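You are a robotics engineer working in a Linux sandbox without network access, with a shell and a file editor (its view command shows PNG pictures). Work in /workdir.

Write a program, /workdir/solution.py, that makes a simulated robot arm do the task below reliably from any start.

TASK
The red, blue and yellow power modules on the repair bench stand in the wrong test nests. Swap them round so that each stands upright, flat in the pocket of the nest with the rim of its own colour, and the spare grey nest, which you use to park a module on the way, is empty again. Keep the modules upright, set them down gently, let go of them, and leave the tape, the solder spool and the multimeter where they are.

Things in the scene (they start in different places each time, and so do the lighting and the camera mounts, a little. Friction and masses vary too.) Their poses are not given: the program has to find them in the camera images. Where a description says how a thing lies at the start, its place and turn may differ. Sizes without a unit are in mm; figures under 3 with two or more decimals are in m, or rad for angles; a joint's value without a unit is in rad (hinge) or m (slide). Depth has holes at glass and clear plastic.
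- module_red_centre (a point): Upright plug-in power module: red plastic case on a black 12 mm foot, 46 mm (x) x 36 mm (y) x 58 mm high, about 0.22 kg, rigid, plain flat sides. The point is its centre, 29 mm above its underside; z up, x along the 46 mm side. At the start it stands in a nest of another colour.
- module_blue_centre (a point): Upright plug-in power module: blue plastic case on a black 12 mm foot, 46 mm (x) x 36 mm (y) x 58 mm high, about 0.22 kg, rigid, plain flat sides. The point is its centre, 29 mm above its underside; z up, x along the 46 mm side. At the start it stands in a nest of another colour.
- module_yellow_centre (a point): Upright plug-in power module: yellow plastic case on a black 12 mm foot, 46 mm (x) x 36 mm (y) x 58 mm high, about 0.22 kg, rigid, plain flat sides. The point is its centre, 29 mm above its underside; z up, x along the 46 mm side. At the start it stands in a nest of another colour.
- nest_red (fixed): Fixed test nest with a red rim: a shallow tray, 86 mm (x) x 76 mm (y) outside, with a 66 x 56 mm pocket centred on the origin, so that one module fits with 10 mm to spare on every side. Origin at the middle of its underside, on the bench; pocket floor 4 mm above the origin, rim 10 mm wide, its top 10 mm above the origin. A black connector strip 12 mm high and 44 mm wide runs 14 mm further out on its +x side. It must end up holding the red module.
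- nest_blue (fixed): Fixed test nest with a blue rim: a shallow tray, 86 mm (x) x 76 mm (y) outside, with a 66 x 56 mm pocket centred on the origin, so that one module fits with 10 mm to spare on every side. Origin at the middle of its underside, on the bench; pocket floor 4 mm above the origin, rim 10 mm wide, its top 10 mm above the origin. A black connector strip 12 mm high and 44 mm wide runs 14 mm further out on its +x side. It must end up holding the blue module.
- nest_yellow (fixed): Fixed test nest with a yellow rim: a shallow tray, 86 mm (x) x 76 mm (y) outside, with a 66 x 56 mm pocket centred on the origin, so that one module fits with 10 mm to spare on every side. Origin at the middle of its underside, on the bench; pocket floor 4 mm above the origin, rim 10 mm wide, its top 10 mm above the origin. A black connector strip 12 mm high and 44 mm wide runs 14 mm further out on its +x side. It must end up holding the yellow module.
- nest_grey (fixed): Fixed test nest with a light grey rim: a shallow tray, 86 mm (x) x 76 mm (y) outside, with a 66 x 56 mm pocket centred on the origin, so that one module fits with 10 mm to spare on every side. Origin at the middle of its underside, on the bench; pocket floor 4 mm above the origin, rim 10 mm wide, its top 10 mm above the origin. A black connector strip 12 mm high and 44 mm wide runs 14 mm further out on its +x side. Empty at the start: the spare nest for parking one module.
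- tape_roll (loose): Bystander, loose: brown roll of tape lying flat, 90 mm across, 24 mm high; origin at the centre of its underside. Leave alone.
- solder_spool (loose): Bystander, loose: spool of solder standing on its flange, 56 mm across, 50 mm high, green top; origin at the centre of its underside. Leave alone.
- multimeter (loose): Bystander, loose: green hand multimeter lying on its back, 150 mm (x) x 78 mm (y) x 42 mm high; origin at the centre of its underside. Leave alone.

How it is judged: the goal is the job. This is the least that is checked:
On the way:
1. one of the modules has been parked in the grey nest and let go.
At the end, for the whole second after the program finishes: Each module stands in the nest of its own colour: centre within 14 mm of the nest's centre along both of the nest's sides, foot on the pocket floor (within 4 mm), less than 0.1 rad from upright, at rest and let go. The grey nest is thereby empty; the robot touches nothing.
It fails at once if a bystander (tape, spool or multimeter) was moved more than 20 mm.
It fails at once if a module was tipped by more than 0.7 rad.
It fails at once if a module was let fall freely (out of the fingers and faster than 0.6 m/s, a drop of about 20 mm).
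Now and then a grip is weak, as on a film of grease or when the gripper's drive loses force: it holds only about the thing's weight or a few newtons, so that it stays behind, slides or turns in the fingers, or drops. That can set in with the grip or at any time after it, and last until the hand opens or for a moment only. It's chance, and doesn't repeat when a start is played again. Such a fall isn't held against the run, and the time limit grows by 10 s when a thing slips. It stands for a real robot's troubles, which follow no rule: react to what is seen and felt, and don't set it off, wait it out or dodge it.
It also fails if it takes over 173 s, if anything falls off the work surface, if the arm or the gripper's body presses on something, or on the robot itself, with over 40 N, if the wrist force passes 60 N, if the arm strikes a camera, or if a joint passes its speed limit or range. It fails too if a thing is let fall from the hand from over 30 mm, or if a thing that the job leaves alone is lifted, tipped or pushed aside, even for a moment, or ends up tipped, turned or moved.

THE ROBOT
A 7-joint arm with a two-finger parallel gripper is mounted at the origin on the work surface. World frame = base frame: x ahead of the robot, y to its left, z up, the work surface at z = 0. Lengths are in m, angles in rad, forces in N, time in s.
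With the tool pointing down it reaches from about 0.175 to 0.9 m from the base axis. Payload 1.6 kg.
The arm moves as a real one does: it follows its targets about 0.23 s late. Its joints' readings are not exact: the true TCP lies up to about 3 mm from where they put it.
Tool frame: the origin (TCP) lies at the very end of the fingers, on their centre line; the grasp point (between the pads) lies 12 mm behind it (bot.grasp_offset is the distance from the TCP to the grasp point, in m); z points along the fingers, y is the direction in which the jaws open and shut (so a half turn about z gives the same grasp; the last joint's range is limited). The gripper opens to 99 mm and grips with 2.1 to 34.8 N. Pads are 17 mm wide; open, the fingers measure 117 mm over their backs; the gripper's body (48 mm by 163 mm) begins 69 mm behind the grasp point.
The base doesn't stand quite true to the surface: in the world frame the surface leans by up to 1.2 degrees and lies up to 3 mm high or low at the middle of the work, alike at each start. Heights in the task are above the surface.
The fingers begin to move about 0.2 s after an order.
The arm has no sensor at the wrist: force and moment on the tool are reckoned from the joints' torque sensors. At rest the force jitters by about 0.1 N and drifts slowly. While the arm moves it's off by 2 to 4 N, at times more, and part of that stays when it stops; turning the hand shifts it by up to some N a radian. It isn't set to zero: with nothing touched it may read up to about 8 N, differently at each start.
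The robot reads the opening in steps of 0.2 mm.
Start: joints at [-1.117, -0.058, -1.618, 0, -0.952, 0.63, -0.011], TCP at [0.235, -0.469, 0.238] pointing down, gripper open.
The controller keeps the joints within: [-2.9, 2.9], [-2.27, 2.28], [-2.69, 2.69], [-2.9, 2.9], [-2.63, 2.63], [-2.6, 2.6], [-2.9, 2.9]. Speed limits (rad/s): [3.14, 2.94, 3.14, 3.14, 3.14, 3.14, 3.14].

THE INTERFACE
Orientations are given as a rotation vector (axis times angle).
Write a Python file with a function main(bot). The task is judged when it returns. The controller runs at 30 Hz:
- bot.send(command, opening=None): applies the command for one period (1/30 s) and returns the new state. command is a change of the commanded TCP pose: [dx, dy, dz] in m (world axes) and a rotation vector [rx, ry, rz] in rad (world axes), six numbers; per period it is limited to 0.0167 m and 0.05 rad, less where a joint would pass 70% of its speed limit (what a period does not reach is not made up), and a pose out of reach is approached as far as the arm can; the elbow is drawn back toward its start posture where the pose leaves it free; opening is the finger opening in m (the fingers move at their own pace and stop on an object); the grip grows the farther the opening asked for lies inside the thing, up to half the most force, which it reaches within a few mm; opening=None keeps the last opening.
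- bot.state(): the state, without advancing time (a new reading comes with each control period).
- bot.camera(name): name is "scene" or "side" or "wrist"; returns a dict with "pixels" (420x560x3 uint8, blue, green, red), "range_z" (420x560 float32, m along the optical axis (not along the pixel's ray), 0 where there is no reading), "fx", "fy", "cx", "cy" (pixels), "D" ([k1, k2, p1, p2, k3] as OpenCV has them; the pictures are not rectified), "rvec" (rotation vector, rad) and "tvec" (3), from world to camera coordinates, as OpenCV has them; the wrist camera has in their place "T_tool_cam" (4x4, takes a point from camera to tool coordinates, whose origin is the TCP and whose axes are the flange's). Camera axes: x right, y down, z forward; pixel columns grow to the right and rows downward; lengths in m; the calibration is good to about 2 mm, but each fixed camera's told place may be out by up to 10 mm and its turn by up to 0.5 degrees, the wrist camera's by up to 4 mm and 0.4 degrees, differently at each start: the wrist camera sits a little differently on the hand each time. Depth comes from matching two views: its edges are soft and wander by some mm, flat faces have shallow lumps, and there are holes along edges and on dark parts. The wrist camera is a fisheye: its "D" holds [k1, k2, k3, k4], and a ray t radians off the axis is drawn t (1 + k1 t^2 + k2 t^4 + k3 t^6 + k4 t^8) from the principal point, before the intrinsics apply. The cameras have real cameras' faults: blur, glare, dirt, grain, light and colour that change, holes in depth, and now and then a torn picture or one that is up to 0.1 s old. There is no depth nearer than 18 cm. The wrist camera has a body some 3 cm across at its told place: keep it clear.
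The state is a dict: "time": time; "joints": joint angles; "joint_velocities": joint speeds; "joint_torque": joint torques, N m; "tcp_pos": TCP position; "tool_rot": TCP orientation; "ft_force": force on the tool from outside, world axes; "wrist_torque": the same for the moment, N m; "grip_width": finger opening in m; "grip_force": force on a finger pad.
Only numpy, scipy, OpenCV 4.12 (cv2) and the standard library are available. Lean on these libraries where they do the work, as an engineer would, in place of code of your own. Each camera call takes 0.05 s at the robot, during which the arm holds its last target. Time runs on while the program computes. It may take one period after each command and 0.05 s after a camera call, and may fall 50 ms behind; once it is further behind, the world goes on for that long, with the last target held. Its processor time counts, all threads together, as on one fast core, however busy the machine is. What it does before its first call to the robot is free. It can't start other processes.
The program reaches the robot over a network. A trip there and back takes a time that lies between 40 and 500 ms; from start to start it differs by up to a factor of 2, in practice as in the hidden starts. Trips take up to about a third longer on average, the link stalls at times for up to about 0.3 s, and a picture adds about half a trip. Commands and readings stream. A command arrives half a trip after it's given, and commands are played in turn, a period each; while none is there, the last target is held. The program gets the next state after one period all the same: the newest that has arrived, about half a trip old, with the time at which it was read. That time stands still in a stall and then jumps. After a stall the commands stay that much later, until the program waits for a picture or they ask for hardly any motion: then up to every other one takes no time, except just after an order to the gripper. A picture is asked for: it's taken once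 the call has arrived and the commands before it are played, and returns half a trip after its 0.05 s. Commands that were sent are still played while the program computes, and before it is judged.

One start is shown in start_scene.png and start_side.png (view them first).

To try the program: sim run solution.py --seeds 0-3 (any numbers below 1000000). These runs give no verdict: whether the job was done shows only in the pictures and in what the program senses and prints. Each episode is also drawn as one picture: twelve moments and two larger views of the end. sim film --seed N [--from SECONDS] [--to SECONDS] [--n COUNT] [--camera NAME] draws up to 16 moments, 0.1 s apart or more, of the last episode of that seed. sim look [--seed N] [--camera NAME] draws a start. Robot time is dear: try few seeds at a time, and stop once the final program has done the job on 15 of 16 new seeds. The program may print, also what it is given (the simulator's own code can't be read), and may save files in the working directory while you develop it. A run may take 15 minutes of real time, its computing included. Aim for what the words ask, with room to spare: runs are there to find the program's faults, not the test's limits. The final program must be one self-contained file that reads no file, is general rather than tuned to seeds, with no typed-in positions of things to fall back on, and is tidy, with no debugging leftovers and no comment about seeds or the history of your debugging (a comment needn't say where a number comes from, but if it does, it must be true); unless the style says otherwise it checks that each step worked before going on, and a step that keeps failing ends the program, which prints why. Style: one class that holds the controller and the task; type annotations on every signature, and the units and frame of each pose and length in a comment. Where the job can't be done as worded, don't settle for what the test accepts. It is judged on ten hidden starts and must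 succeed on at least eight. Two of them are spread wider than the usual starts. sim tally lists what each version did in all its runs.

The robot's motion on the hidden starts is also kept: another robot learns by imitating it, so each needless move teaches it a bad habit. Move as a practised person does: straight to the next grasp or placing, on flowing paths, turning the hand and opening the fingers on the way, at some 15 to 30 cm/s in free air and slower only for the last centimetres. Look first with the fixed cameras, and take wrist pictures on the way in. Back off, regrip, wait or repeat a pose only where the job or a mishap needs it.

View /workdir/start_scene.png

View /workdir/start_side.png

```bash
cd /workdir; ls -la; sim --help; sim run --help; sim look --help; sim film --help; nproc; python3 -V
```

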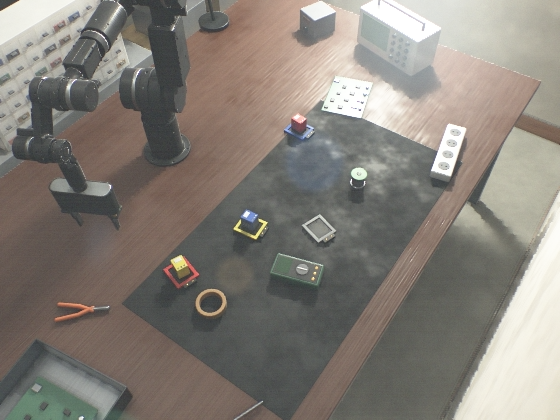

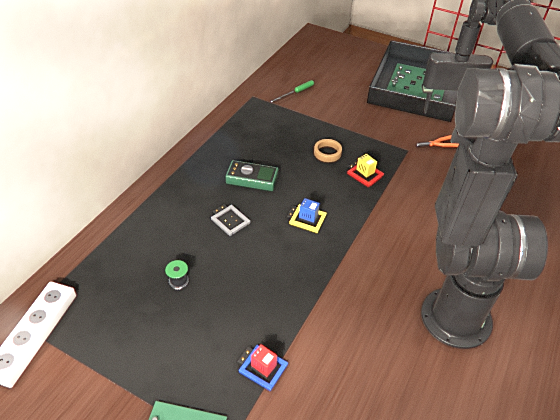

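```text
total 740
drwxr-xr-x  3 agent agent   4096 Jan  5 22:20 .
drwxr-xr-x 23 root  root    4096 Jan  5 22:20 ..
drwxr-xr-x  2 agent agent   4096 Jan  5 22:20 pics
-rw-r--r--  1 agent agent 347567 Jan  1  1970 start_scene.png
-rw-r--r--  1 agent agent 395486 Jan  1  1970 start_side.png
usage: sim [-h] {run,look,film,tally} ...

positional arguments:
  {run,look,film,tally}

options:
  -h, --help            show this help message and exit
usage: sim run [-h] [--seeds SEEDS] [--film] program

positional arguments:
  program

options:
  -h, --help     show this help message and exit
  --seeds SEEDS
  --film
usage: sim look [-h] [--seed SEED] [--camera CAMERA]

options:
  -h, --help       show this help message and exit
  --seed SEED
  --camera CAMERA
usage: sim film [-h] [--seed SEED] [--from START] [--to STOP] [--n N]
                [--camera CAMERA]

options:
  -h, --help       show this help message and exit
  --seed SEED
  --from START
  --to STOP
  --n N
  --camera CAMERA
4
Python 3.13.15
```

```bash
cd /workdir; mkdir -p data; cat > cap.py <<'E'
import pickle, time, numpy as np, os
def main(bot):
    d={'state':bot.state()}
    for k in range(2):
        for n in ('scene','side','wrist'):
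            d[n+str(k)]=bot.camera(n); print(n,bot.state()['time'])
    tag=abs(hash(tuple(np.round(d['scene0']['tvec'],6))))%100000
    pickle.dump(d,open(f'data/s{tag}.pkl','wb'))
    print(tag,d['state'])
    for n in ('scene','side','wrist'):
        print({k:v for k,v in d[n+'0'].items() if k not in('pixels','range_z')})
E
time sim run cap.py --seeds 0-5; ls data pics; python3 -c "import cv2,scipy,matplotlib"
```

```text
seed 0: ran (3.08 s)
  peaks (forces smoothed over 0.04 s; joint_speed as a share of its limit): {'wrist_N': 0.02, 'joint_speed': 0.0}
  printed:
    scene 0.2167
    side 0.5167
    wrist 0.8083
    scene 1.1
    side 1.4
    wrist 1.6917
    6980 {'time': 0.0, 'joints': array([-1.11732050e+00, -5.76037032e-02, -1.61767154e+00,  7.51981672e-05,
           -9.51948636e-01,  6.29739739e-01, -1.12538316e-02]), 'joint_velocities': array([-8.47163502e-04, -3.72133354e-04, -5.70248349e-04, -2.42751952e-04,
            3.15976485e-04,  1.33730408e-03,  4.06602105e-05]), 'joint_torque': array([ -1.28488784, -22.05712157,  24.02551252,  -1.59519129,
             1.9305869 ,  -0.17021405,  -0.04404053]), 'tcp_pos': array([ 0.23531907, -0.46922668,  0.23848356]), 'tool_rot': array([-1.65013437e+00, -2.67320879e+00, -2.37201582e-04]), 'ft_force': array([ 1.61576956,  1.62267435, -2.62338828]), 'wrist_torque': array([ 0.29383796, -0.40134527, -0.0684052 ]), 'grip_force': 0.0, 'grip_width': 0.099176}
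    {'fx': 539.5833333333334, 'fy': 539.5833333333334, 'cx': 279.5, 'cy': 209.5, 'D': array([0., 0., 0., 0., 0.]), 'rvec': array([ 2.39575979,  0.7778223 , -0.24329705]), 'tvec': array([-0.41028593, -0.23742315,  1.987753  ])}
    {'fx': 529.8125, 'fy': 529.8125, 'cx': 276.08750000000003, 'cy': 217.11249999999998, 'D': array([0.0188, 0.    , 0.    , 0.    , 0.    ]), 'rvec': array([ 0.71923632, -2.65128335,  1.07418967]), 'tvec': array([0.44347185, 0.25461229, 1.26320004])}
    {'fx': 207.41875000000002, 'fy': 207.9, 'cx': 279.5, 'cy': 209.5, 'D': array([0.3497, 0.0012, 0.    , 0.    ]), 'T_tool_cam': array([[-3.48485562e-04,  9.62251538e-01,  2.72161452e-01,
            -7.29737185e-02],
           [-9.99998743e-01, -7.56357375e-04,  1.39373493e-03,
             1.43560975e-02],
           [ 1.54697490e-03, -2.72160625e-01,  9.62250592e-01,
            -1.50026626e-01],
           [ 0.00000000e+00,  0.00000000e+00,  0.00000000e+00,
             1.00000000e+00]])}
seed 1: ran (3.23 s)
  peaks (forces smoothed over 0.04 s; joint_speed as a share of its limit): {'wrist_N': 0.02, 'joint_speed': 0.0}
  printed:
    scene 0.2417
    side 0.5583
    wrist 0.8833
    scene 1.2
    side 1.525
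    wrist 1.8417
    85034 {'time': 0.0, 'joints': array([-1.11729084e+00, -5.75765143e-02, -1.61771292e+00,  4.56673368e-05,
           -9.51940255e-01,  6.29818212e-01, -1.13124717e-02]), 'joint_velocities': array([-7.20398665e-04, -5.01960552e-05,  1.08364515e-03,  5.07182608e-04,
            4.24792275e-04,  6.79295610e-04,  2.89015632e-04]), 'joint_torque': array([  0.43437561, -21.21408626,  22.08988311,  -0.20119417,
             0.88655119,   0.43039882,   0.07101548]), 'tcp_pos': array([ 0.23530569, -0.46919107,  0.2384476 ]), 'tool_rot': array([-1.64994693e+00, -2.67316824e+00, -3.14479225e-04]), 'ft_force': array([-0.16802705, -2.60418371, -0.70500156]), 'wrist_torque': array([-0.11952191, -0.01364877,  0.05291549]), 'grip_force': 0.0, 'grip_width': 0.099176}
    {'fx': 539.5833333333334, 'fy': 539.5833333333334, 'cx': 279.5, 'cy': 209.5, 'D': array([0., 0., 0., 0., 0.]), 'rvec': array([ 2.37653929,  0.76654015, -0.23859215]), 'tvec': array([-0.42135693, -0.23783583,  1.96670089])}
    {'fx': 529.8125, 'fy': 529.8125, 'cx': 276.08750000000003, 'cy': 217.11249999999998, 'D': array([0.0188, 0.    , 0.    , 0.    , 0.    ]), 'rvec': array([ 0.65580019, -2.65882222,  1.06211341]), 'tvec': array([0.45622022, 0.23310309, 1.28465701])}
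    {'fx': 207.41875000000002, 'fy': 207.9, 'cx': 279.5, 'cy': 209.5, 'D': array([0.3497, 0.0012, 0.    , 0.    ]), 'T_tool_cam': array([[-3.48485562e-04,  9.62251538e-01,  2.72161452e-01,
            -7.29735584e-02],
           [-9.99998743e-01, -7.56357375e-04,  1.39373493e-03,
             1.43559152e-02],
           [ 1.54697490e-03, -2.72160625e-01,  9.62250592e-01,
            -1.50021142e-01],
           [ 0.00000000e+00,  0.00000000e+00,  0.00000000e+00,
             1.00000000e+00]])}
seed 2: ran (3.92 s)
  peaks (forces smoothed over 0.04 s; joint_speed as a share of its limit): {'wrist_N': 0.02, 'joint_speed': 0.0}
  printed:
    scene 0.3083
    side 0.7417
    wrist 1.1667
    scene 1.6167
    side 2.0417
    wrist 2.4917
    47766 {'time': 0.0, 'joints': array([-1.11725090e+00, -5.75754989e-02, -1.61769384e+00,  7.24315843e-05,
           -9.51972533e-01,  6.29842013e-01, -1.12927000e-02]), 'joint_velocities': array([ 5.60099610e-04,  2.95677296e-04,  6.67187354e-04, -8.74732366e-04,
            3.17779132e-04,  2.36975038e-04,  2.10503362e-05]), 'joint_torque': array([-1.13036918e-01, -2.20411634e+01,  2.36977357e+01, -3.68479370e-01,
            1.67025755e+00,  4.89225178e-03, -8.89699659e-03]), 'tcp_pos': array([ 0.23532869, -0.46916559,  0.23845477]), 'tool_rot': array([-1.64991023e+00, -2.67316995e+00, -3.81916719e-04]), 'ft_force': array([-0.13406399, -0.12311611, -2.53268108]), 'wrist_torque': array([-0.06181402,  0.18036026, -0.0076969 ]), 'grip_force': 0.0, 'grip_width': 0.099176}
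    {'fx': 539.5833333333334, 'fy': 539.5833333333334, 'cx': 279.5, 'cy': 209.5, 'D': array([0., 0., 0., 0., 0.]), 'rvec': array([ 2.40476889,  0.76799514, -0.25577349]), 'tvec': array([-0.41909307, -0.25264852,  1.97712666])}
    {'fx': 529.8125, 'fy': 529.8125, 'cx': 276.08750000000003, 'cy': 217.11249999999998, 'D': array([0.0188, 0.    , 0.    , 0.    , 0.    ]), 'rvec': array([ 0.70231492, -2.64381843,  1.0667187 ]), 'tvec': array([0.4659478 , 0.26230706, 1.29892557])}
    {'fx': 207.41875000000002, 'fy': 207.9, 'cx': 279.5, 'cy': 209.5, 'D': array([0.3497, 0.0012, 0.    , 0.    ]), 'T_tool_cam': array([[-3.48485562e-04,  9.62251538e-01,  2.72161452e-01,
            -7.29800006e-02],
           [-9.99998743e-01, -7.56357375e-04,  1.39373493e-03,
             1.43541375e-02],
           [ 1.54697490e-03, -2.72160625e-01,  9.62250592e-01,
            -1.50015433e-01],
           [ 0.00000000e+00,  0.00000000e+00,  0.00000000e+00,
             1.00000000e+00]])}
seed 3: ran (4.09 s)
  peaks (forces smoothed over 0.04 s; joint_speed as a share of its limit): {'wrist_N': 0.02, 'joint_speed': 0.0}
  printed:
    scene 0.3333
    side 0.7917
    wrist 1.2417
    scene 1.7167
    side 2.1917
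    wrist 2.65
    82012 {'time': 0.0, 'joints': array([-1.11727968e+00, -5.75808370e-02, -1.61772347e+00,  6.90600730e-05,
           -9.51900326e-01,  6.29802579e-01, -1.12833450e-02]), 'joint_velocities': array([ 1.07601893e-04,  4.66765744e-04, -2.33886581e-05, -6.72896161e-04,
           -1.02205538e-04, -5.06167521e-04, -9.19970629e-05]), 'joint_torque': array([ -0.81025207, -19.95300122,  21.62053038,  -0.9825363 ,
             1.45449177,  -0.05706762,  -0.02598395]), 'tcp_pos': array([ 0.23532683, -0.46919938,  0.23844704]), 'tool_rot': array([-1.64999907e+00, -2.67319974e+00, -3.04081073e-04]), 'ft_force': array([1.08734343, 0.69659896, 1.47069597]), 'wrist_torque': array([ 0.10166276, -0.05746096, -0.05603368]), 'grip_force': 0.0, 'grip_width': 0.099176}
    {'fx': 539.5833333333334, 'fy': 539.5833333333334, 'cx': 279.5, 'cy': 209.5, 'D': array([0., 0., 0., 0., 0.]), 'rvec': array([ 2.40045843,  0.78528671, -0.2487549 ]), 'tvec': array([-0.40821253, -0.27169181,  1.98478259])}
    {'fx': 529.8125, 'fy': 529.8125, 'cx': 276.08750000000003, 'cy': 217.11249999999998, 'D': array([0.0188, 0.    , 0.    , 0.    , 0.    ]), 'rvec': array([ 0.68967654, -2.63524463,  1.11361556]), 'tvec': array([0.43443426, 0.26529375, 1.28402493])}
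    {'fx': 207.41875000000002, 'fy': 207.9, 'cx': 279.5, 'cy': 209.5, 'D': array([0.3497, 0.0012, 0.    , 0.    ]), 'T_tool_cam': array([[-3.48485562e-04,  9.62251538e-01,  2.72161452e-01,
            -7.29759013e-02],
           [-9.99998743e-01, -7.56357375e-04,  1.39373493e-03,
             1.43554166e-02],
           [ 1.54697490e-03, -2.72160625e-01,  9.62250592e-01,
            -1.50023102e-01],
           [ 0.00000000e+00,  0.00000000e+00,  0.00000000e+00,
             1.00000000e+00]])}
seed 4: ran (4.08 s)
  peaks (forces smoothed over 0.04 s; joint_speed as a share of its limit): {'wrist_N': 0.02, 'joint_speed': 0.0}
  printed:
    scene 0.3333
    side 0.7917
    wrist 1.2417
    scene 1.7083
    side 2.175
    wrist 2.6417
    24685 {'time': 0.0, 'joints': array([-1.11728384e+00, -5.75752653e-02, -1.61770221e+00,  9.28486342e-05,
           -9.51934067e-01,  6.29800557e-01, -1.13477253e-02]), 'joint_velocities': array([-2.30924919e-04, -3.98070083e-04, -2.50290883e-04, -3.83051294e-05,
            2.30268129e-04, -1.52362797e-04, -9.42446884e-05]), 'joint_torque': array([  1.79733301, -21.11357125,  22.9869546 ,   0.82958845,
             1.80964145,  -0.1788504 ,  -0.14677944]), 'tcp_pos': array([ 0.23533147, -0.46919183,  0.23845291]), 'tool_rot': array([-1.64991781e+00, -2.67324893e+00, -3.49131605e-04]), 'ft_force': array([-3.50110743, -0.93048745, -0.69249981]), 'wrist_torque': array([-0.11487244,  0.56218168, -0.12781503]), 'grip_force': 0.0, 'grip_width': 0.099176}
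    {'fx': 539.5833333333334, 'fy': 539.5833333333334, 'cx': 279.5, 'cy': 209.5, 'D': array([0., 0., 0., 0., 0.]), 'rvec': array([ 2.38325033,  0.78798304, -0.2656646 ]), 'tvec': array([-0.39936203, -0.21957507,  1.98303383])}
    {'fx': 529.8125, 'fy': 529.8125, 'cx': 276.08750000000003, 'cy': 217.11249999999998, 'D': array([0.0188, 0.    , 0.    , 0.    , 0.    ]), 'rvec': array([ 0.66620193, -2.6848584 ,  1.05107073]), 'tvec': array([0.43355215, 0.24732614, 1.28471508])}
    {'fx': 207.41875000000002, 'fy': 207.9, 'cx': 279.5, 'cy': 209.5, 'D': array([0.3497, 0.0012, 0.    , 0.    ]), 'T_tool_cam': array([[-3.48485562e-04,  9.62251538e-01,  2.72161452e-01,
            -7.29711777e-02],
           [-9.99998743e-01, -7.56357375e-04,  1.39373493e-03,
             1.43564917e-02],
           [ 1.54697490e-03, -2.72160625e-01,  9.62250592e-01,
            -1.50020816e-01],
           [ 0.00000000e+00,  0.00000000e+00,  0.00000000e+00,
             1.00000000e+00]])}
seed 5: ran (3.55 s)
  peaks (forces smoothed over 0.04 s; joint_speed as a share of its limit): {'wrist_N': 0.02, 'joint_speed': 0.0}
  printed:
    scene 0.2667
    side 0.6417
    wrist 1.0167
    scene 1.3917
    side 1.7667
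    wrist 2.1417
    25320 {'time': 0.0, 'joints': array([-1.11727744e+00, -5.76067231e-02, -1.61770993e+00,  2.38175423e-05,
           -9.51928431e-01,  6.29763279e-01, -1.13567109e-02]), 'joint_velocities': array([-0.00040548, -0.00078154,  0.00041129, -0.00025627,  0.0002799 ,
           -0.00107205, -0.00059685]), 'joint_torque': array([  0.19918824, -20.80984468,  21.93839295,  -0.18095515,
             0.79142292,   0.56414671,   0.1496745 ]), 'tcp_pos': array([ 0.23531434, -0.46921303,  0.23846616]), 'tool_rot': array([-1.64990844e+00, -2.67327753e+00, -2.01525106e-04]), 'ft_force': array([-0.24552388, -1.68415066, -0.55234229]), 'wrist_torque': array([-0.42350859,  0.0244206 ,  0.12299067]), 'grip_force': 0.0, 'grip_width': 0.099176}
    {'fx': 539.5833333333334, 'fy': 539.5833333333334, 'cx': 279.5, 'cy': 209.5, 'D': array([0., 0., 0., 0., 0.]), 'rvec': array([ 2.38969509,  0.78912489, -0.23611767]), 'tvec': array([-0.41364679, -0.25926159,  1.98195707])}
    {'fx': 529.8125, 'fy': 529.8125, 'cx': 276.08750000000003, 'cy': 217.11249999999998, 'D': array([0.0188, 0.    , 0.    , 0.    , 0.    ]), 'rvec': array([ 0.65616698, -2.64115885,  1.07025638]), 'tvec': array([0.45206045, 0.24941133, 1.28661965])}
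    {'fx': 207.41875000000002, 'fy': 207.9, 'cx': 279.5, 'cy': 209.5, 'D': array([0.3497, 0.0012, 0.    , 0.    ]), 'T_tool_cam': array([[-3.48485562e-04,  9.62251538e-01,  2.72161452e-01,
            -7.29803752e-02],
           [-9.99998743e-01, -7.56357375e-04,  1.39373493e-03,
             1.43541703e-02],
           [ 1.54697490e-03, -2.72160625e-01,  9.62250592e-01,
            -1.50018917e-01],
           [ 0.00000000e+00,  0.00000000e+00,  0.00000000e+00,
             1.00000000e+00]])}
6 run
data:
s24685.pkl
s25320.pkl
s47766.pkl
s6980.pkl
s82012.pkl
s85034.pkl

pics:

real	0m8.764s
user	0m0.021s
sys	0m0.004s
Traceback (most recent call last):
  File "<string>", line 1, in <module>
    import cv2,scipy,matplotlib
ModuleNotFoundError: No module named 'matplotlib'
```

```bash
cd /workdir; cat > v.py <<'E'
import pickle,glob,cv2,numpy as np
from scipy.spatial.transform import Rotation as R
fs=sorted(glob.glob('data/s*.pkl'))
ds=[pickle.load(open(f,'rb')) for f in fs]
cv2.imwrite('a.png',np.vstack([np.hstack([d[n+'0']['pixels'] for d in ds[i:i+3]]) for i in (0,3) for n in('scene','side')]))
d=ds[0]
def hm(c):
    v,u=np.mgrid[:420,:560]
    K=np.array([[c['fx'],0,c['cx']],[0,c['fy'],c['cy']],[0,0,1]])
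    n=cv2.undistortPoints(np.stack([u,v],-1).reshape(-1,1,2).astype(float),K,c['D']).reshape(420,560,2)
    P=np.dstack([n,np.ones((420,560))])*c['range_z'][...,None]
    Rm=R.from_rotvec(c['rvec']).as_matrix()
    W=(P-c['tvec'])@Rm
    print(-c['tvec']@Rm)
    im=cv2.applyColorMap(np.clip((W[...,2]+.03)/.11*255,0,255).astype(np.uint8),cv2.COLORMAP_TURBO); im[c['range_z']==0]=0
    return im
cv2.imwrite('b.png',cv2.resize(np.vstack([np.hstack([hm(d['scene0']),hm(d['side0'])]),np.hstack([d['wrist0']['pixels'],cv2.applyColorMap(np.clip(d['wrist0']['range_z']*400,0,255).astype(np.uint8),cv2.COLORMAP_TURBO)])]),None,fx=1.5,fy=1.5))
E
python3 v.py
```

View /workdir/a.png

View /workdir/b.png

```text
[ 1.14092561 -0.86786102  1.44403339]
[0.05190813 0.81167732 1.11270661]
```

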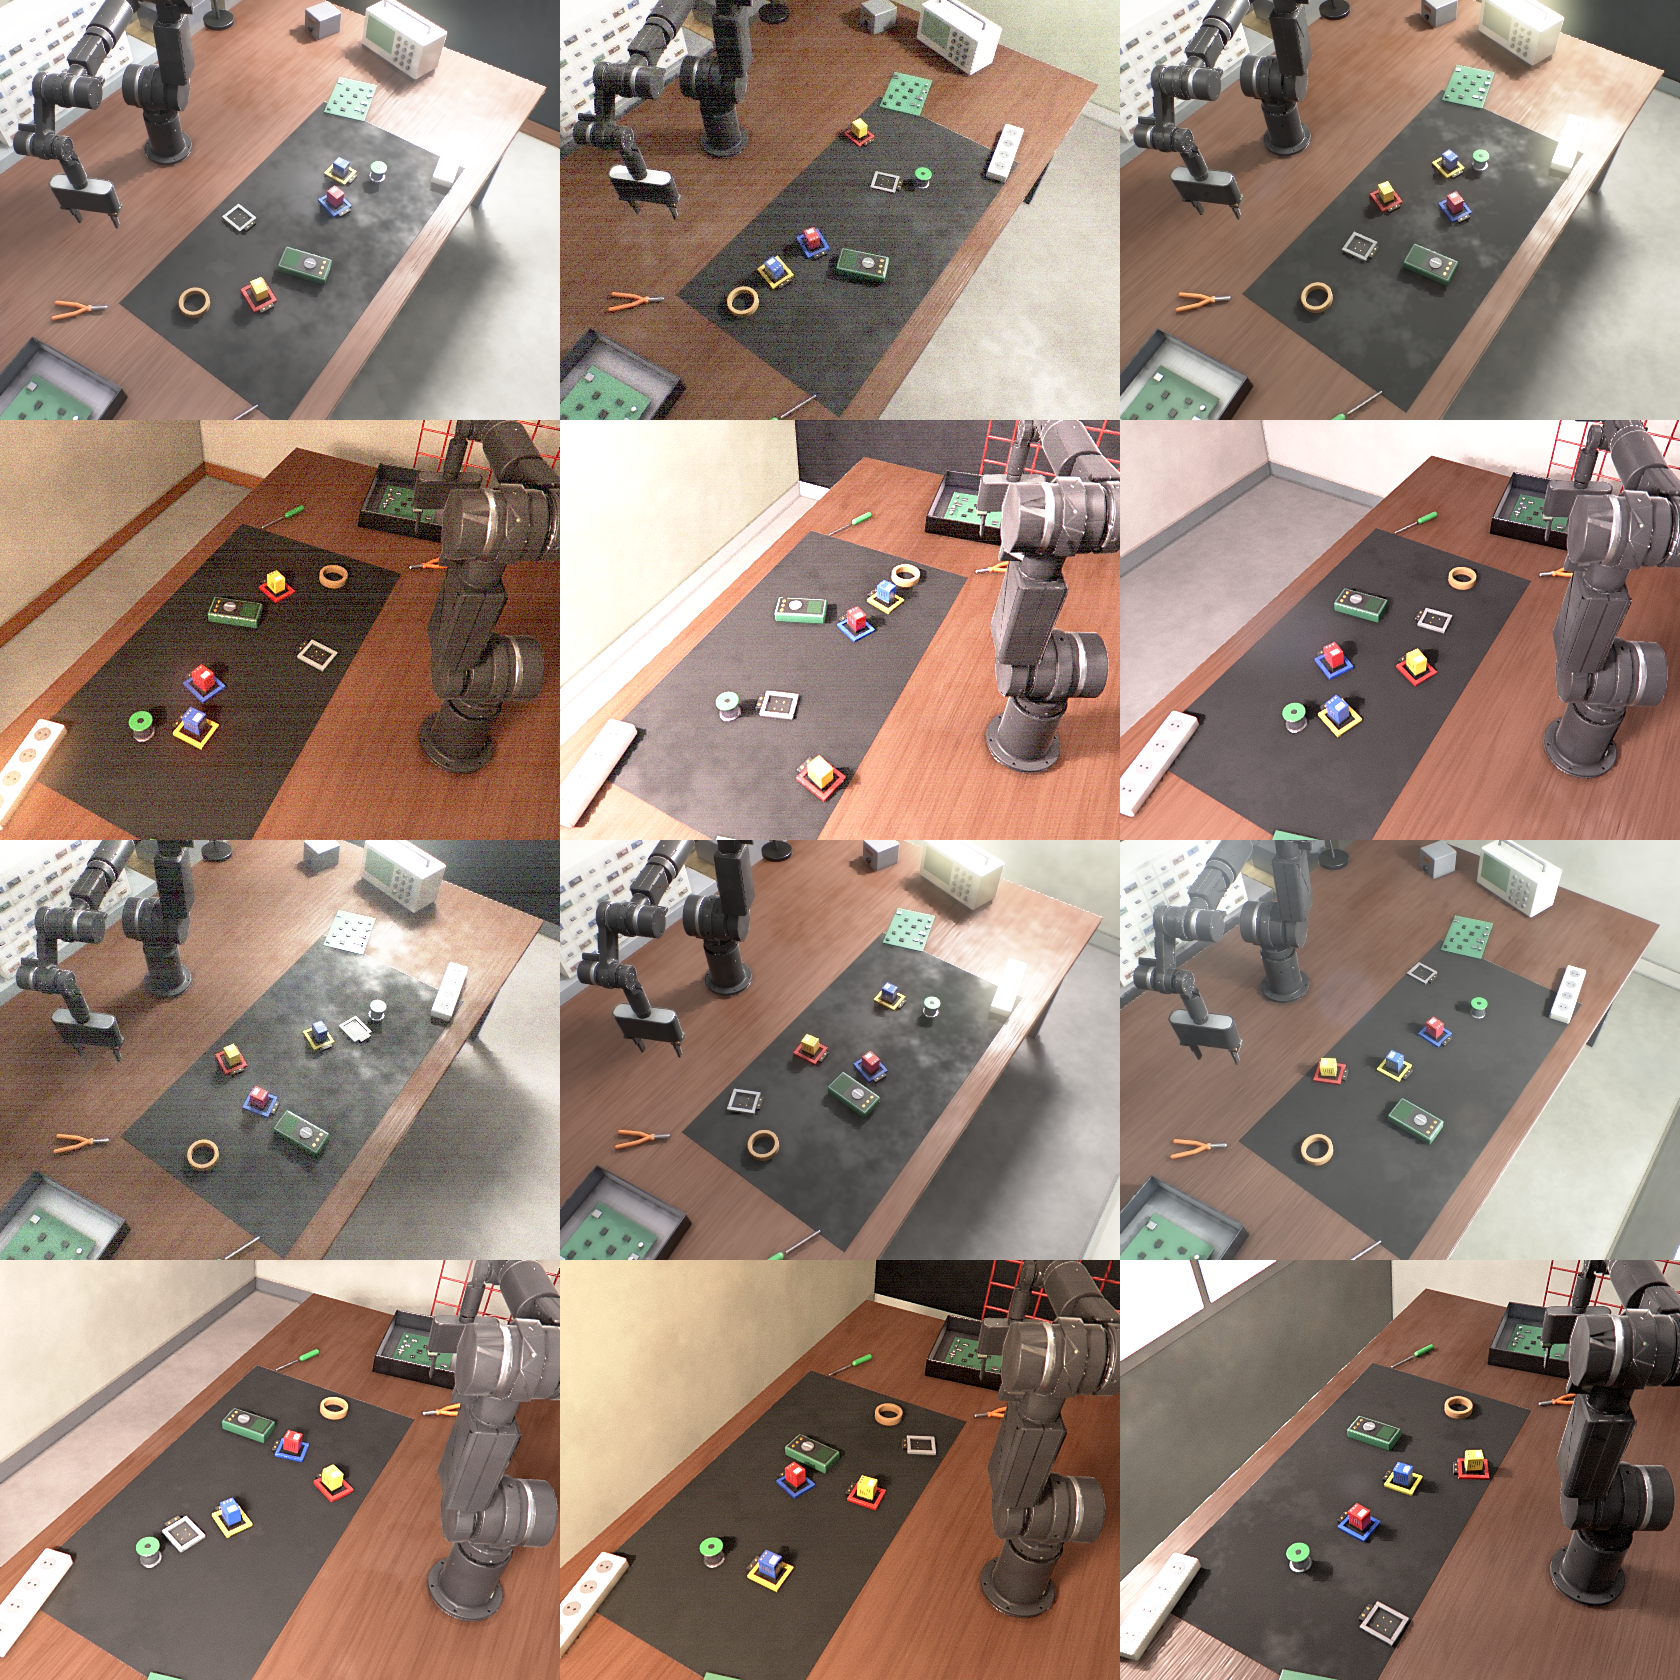

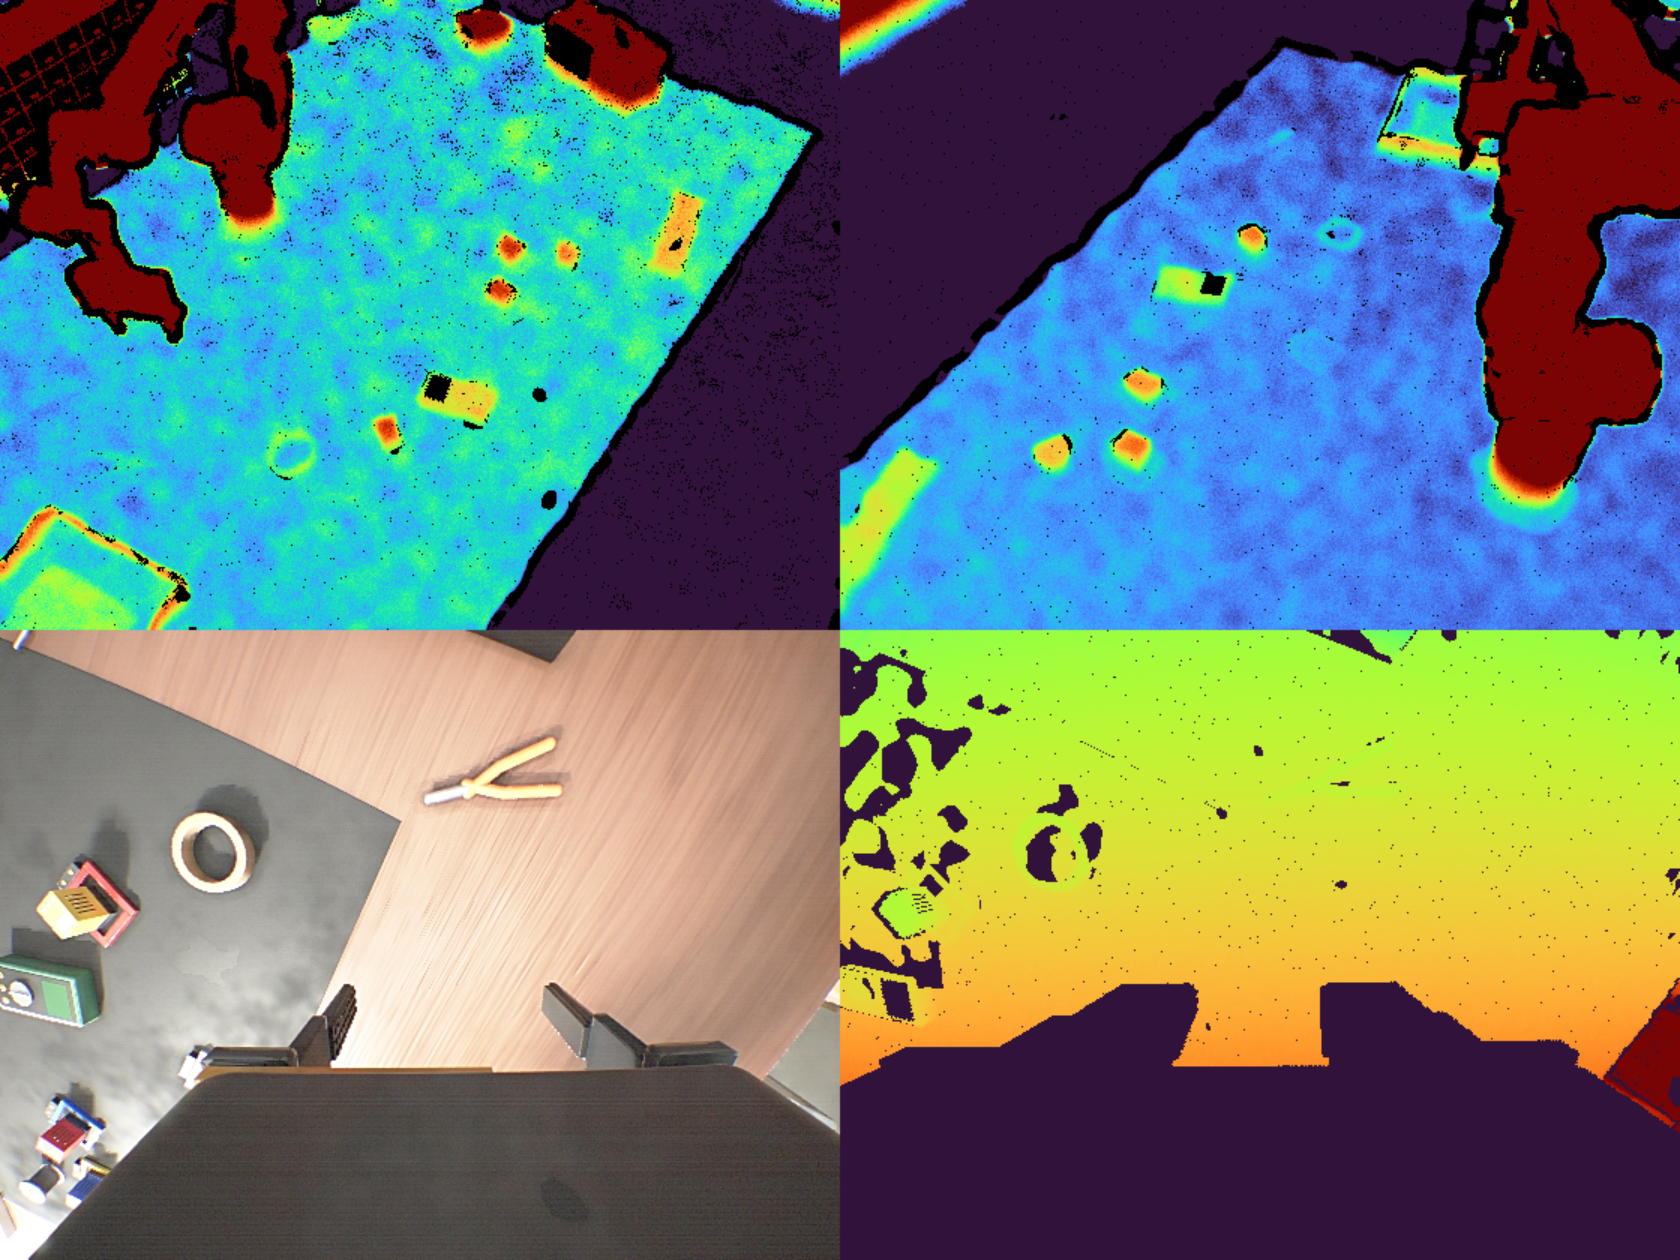

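```bash
cd /workdir; cat > cap.py <<'E'
import pickle, time, numpy as np, os
def main(bot):
    d={'state':bot.state()}
    for n in ('scene','side'):
        d[n+'0']=bot.camera(n)
    tag=abs(hash(tuple(np.round(d['scene0']['tvec'],6))))%100000
    pickle.dump(d,open(f'data/s{tag}.pkl','wb'))
    print(tag,bot.state()['time'],bot.grasp_offset)
E
sim run cap.py --seeds 6-23 | grep -v -e peaks -e printed | paste - -
cat > v.py <<'E'
import pickle,glob,cv2,numpy as np
fs=sorted(glob.glob('data/s*.pkl'))
ds=[pickle.load(open(f,'rb')) for f in fs]
def ortho(c):
    y,x=np.mgrid[-.6:.6:.003,.1:.9:.003]
    K=np.array([[c['fx'],0,c['cx']],[0,c['fy'],c['cy']],[0,0,1]])
    uv=cv2.projectPoints(np.stack([x,y,0*x+.01],-1).reshape(-1,3),c['rvec'],c['tvec'],K,c['D'])[0].reshape(*x.shape,2).astype('f')
    return cv2.remap(c['pixels'],uv,None,cv2.INTER_LINEAR)[::-1]
for n in('side','scene'):
    cv2.imwrite(n+'.png',np.vstack([np.hstack([ortho(d[n+'0']) for d in ds[i:i+6]]) for i in range(0,24,6)]))
E
python3 v.py
```

View /workdir/side.png

View /workdir/scene.png

```text
seed 6: ran (2.07 s)	    59391 0.6667 0.0115
seed 7: ran (1.97 s)	    33579 0.575 0.0115
seed 8: ran (1.93 s)	    94423 0.55 0.0115
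seed 9: ran (2.18 s)	    86328 0.725 0.0115
seed 10: ran (1.95 s)	    71857 0.5583 0.0115
seed 11: ran (2.02 s)	    12169 0.6167 0.0115
seed 12: ran (2.13 s)	    94532 0.7167 0.0115
seed 13: ran (2.08 s)	    97502 0.675 0.0115
seed 14: ran (1.97 s)	    19556 0.5833 0.0115
seed 15: ran (1.91 s)	    19483 0.525 0.0115
seed 16: ran (1.9 s)	    49591 0.5167 0.0115
seed 17: ran (2.27 s)	    96061 0.8167 0.0115
seed 18: ran (2.27 s)	    6940 0.825 0.0115
seed 19: ran (1.96 s)	    29864 0.5667 0.0115
seed 20: ran (1.96 s)	    82113 0.5667 0.0115
seed 21: ran (2.18 s)	    15793 0.75 0.0115
seed 22: ran (2.31 s)	    5368 0.8583 0.0115
seed 23: ran (2.28 s)	    97113 0.8417 0.0115
18 run
```

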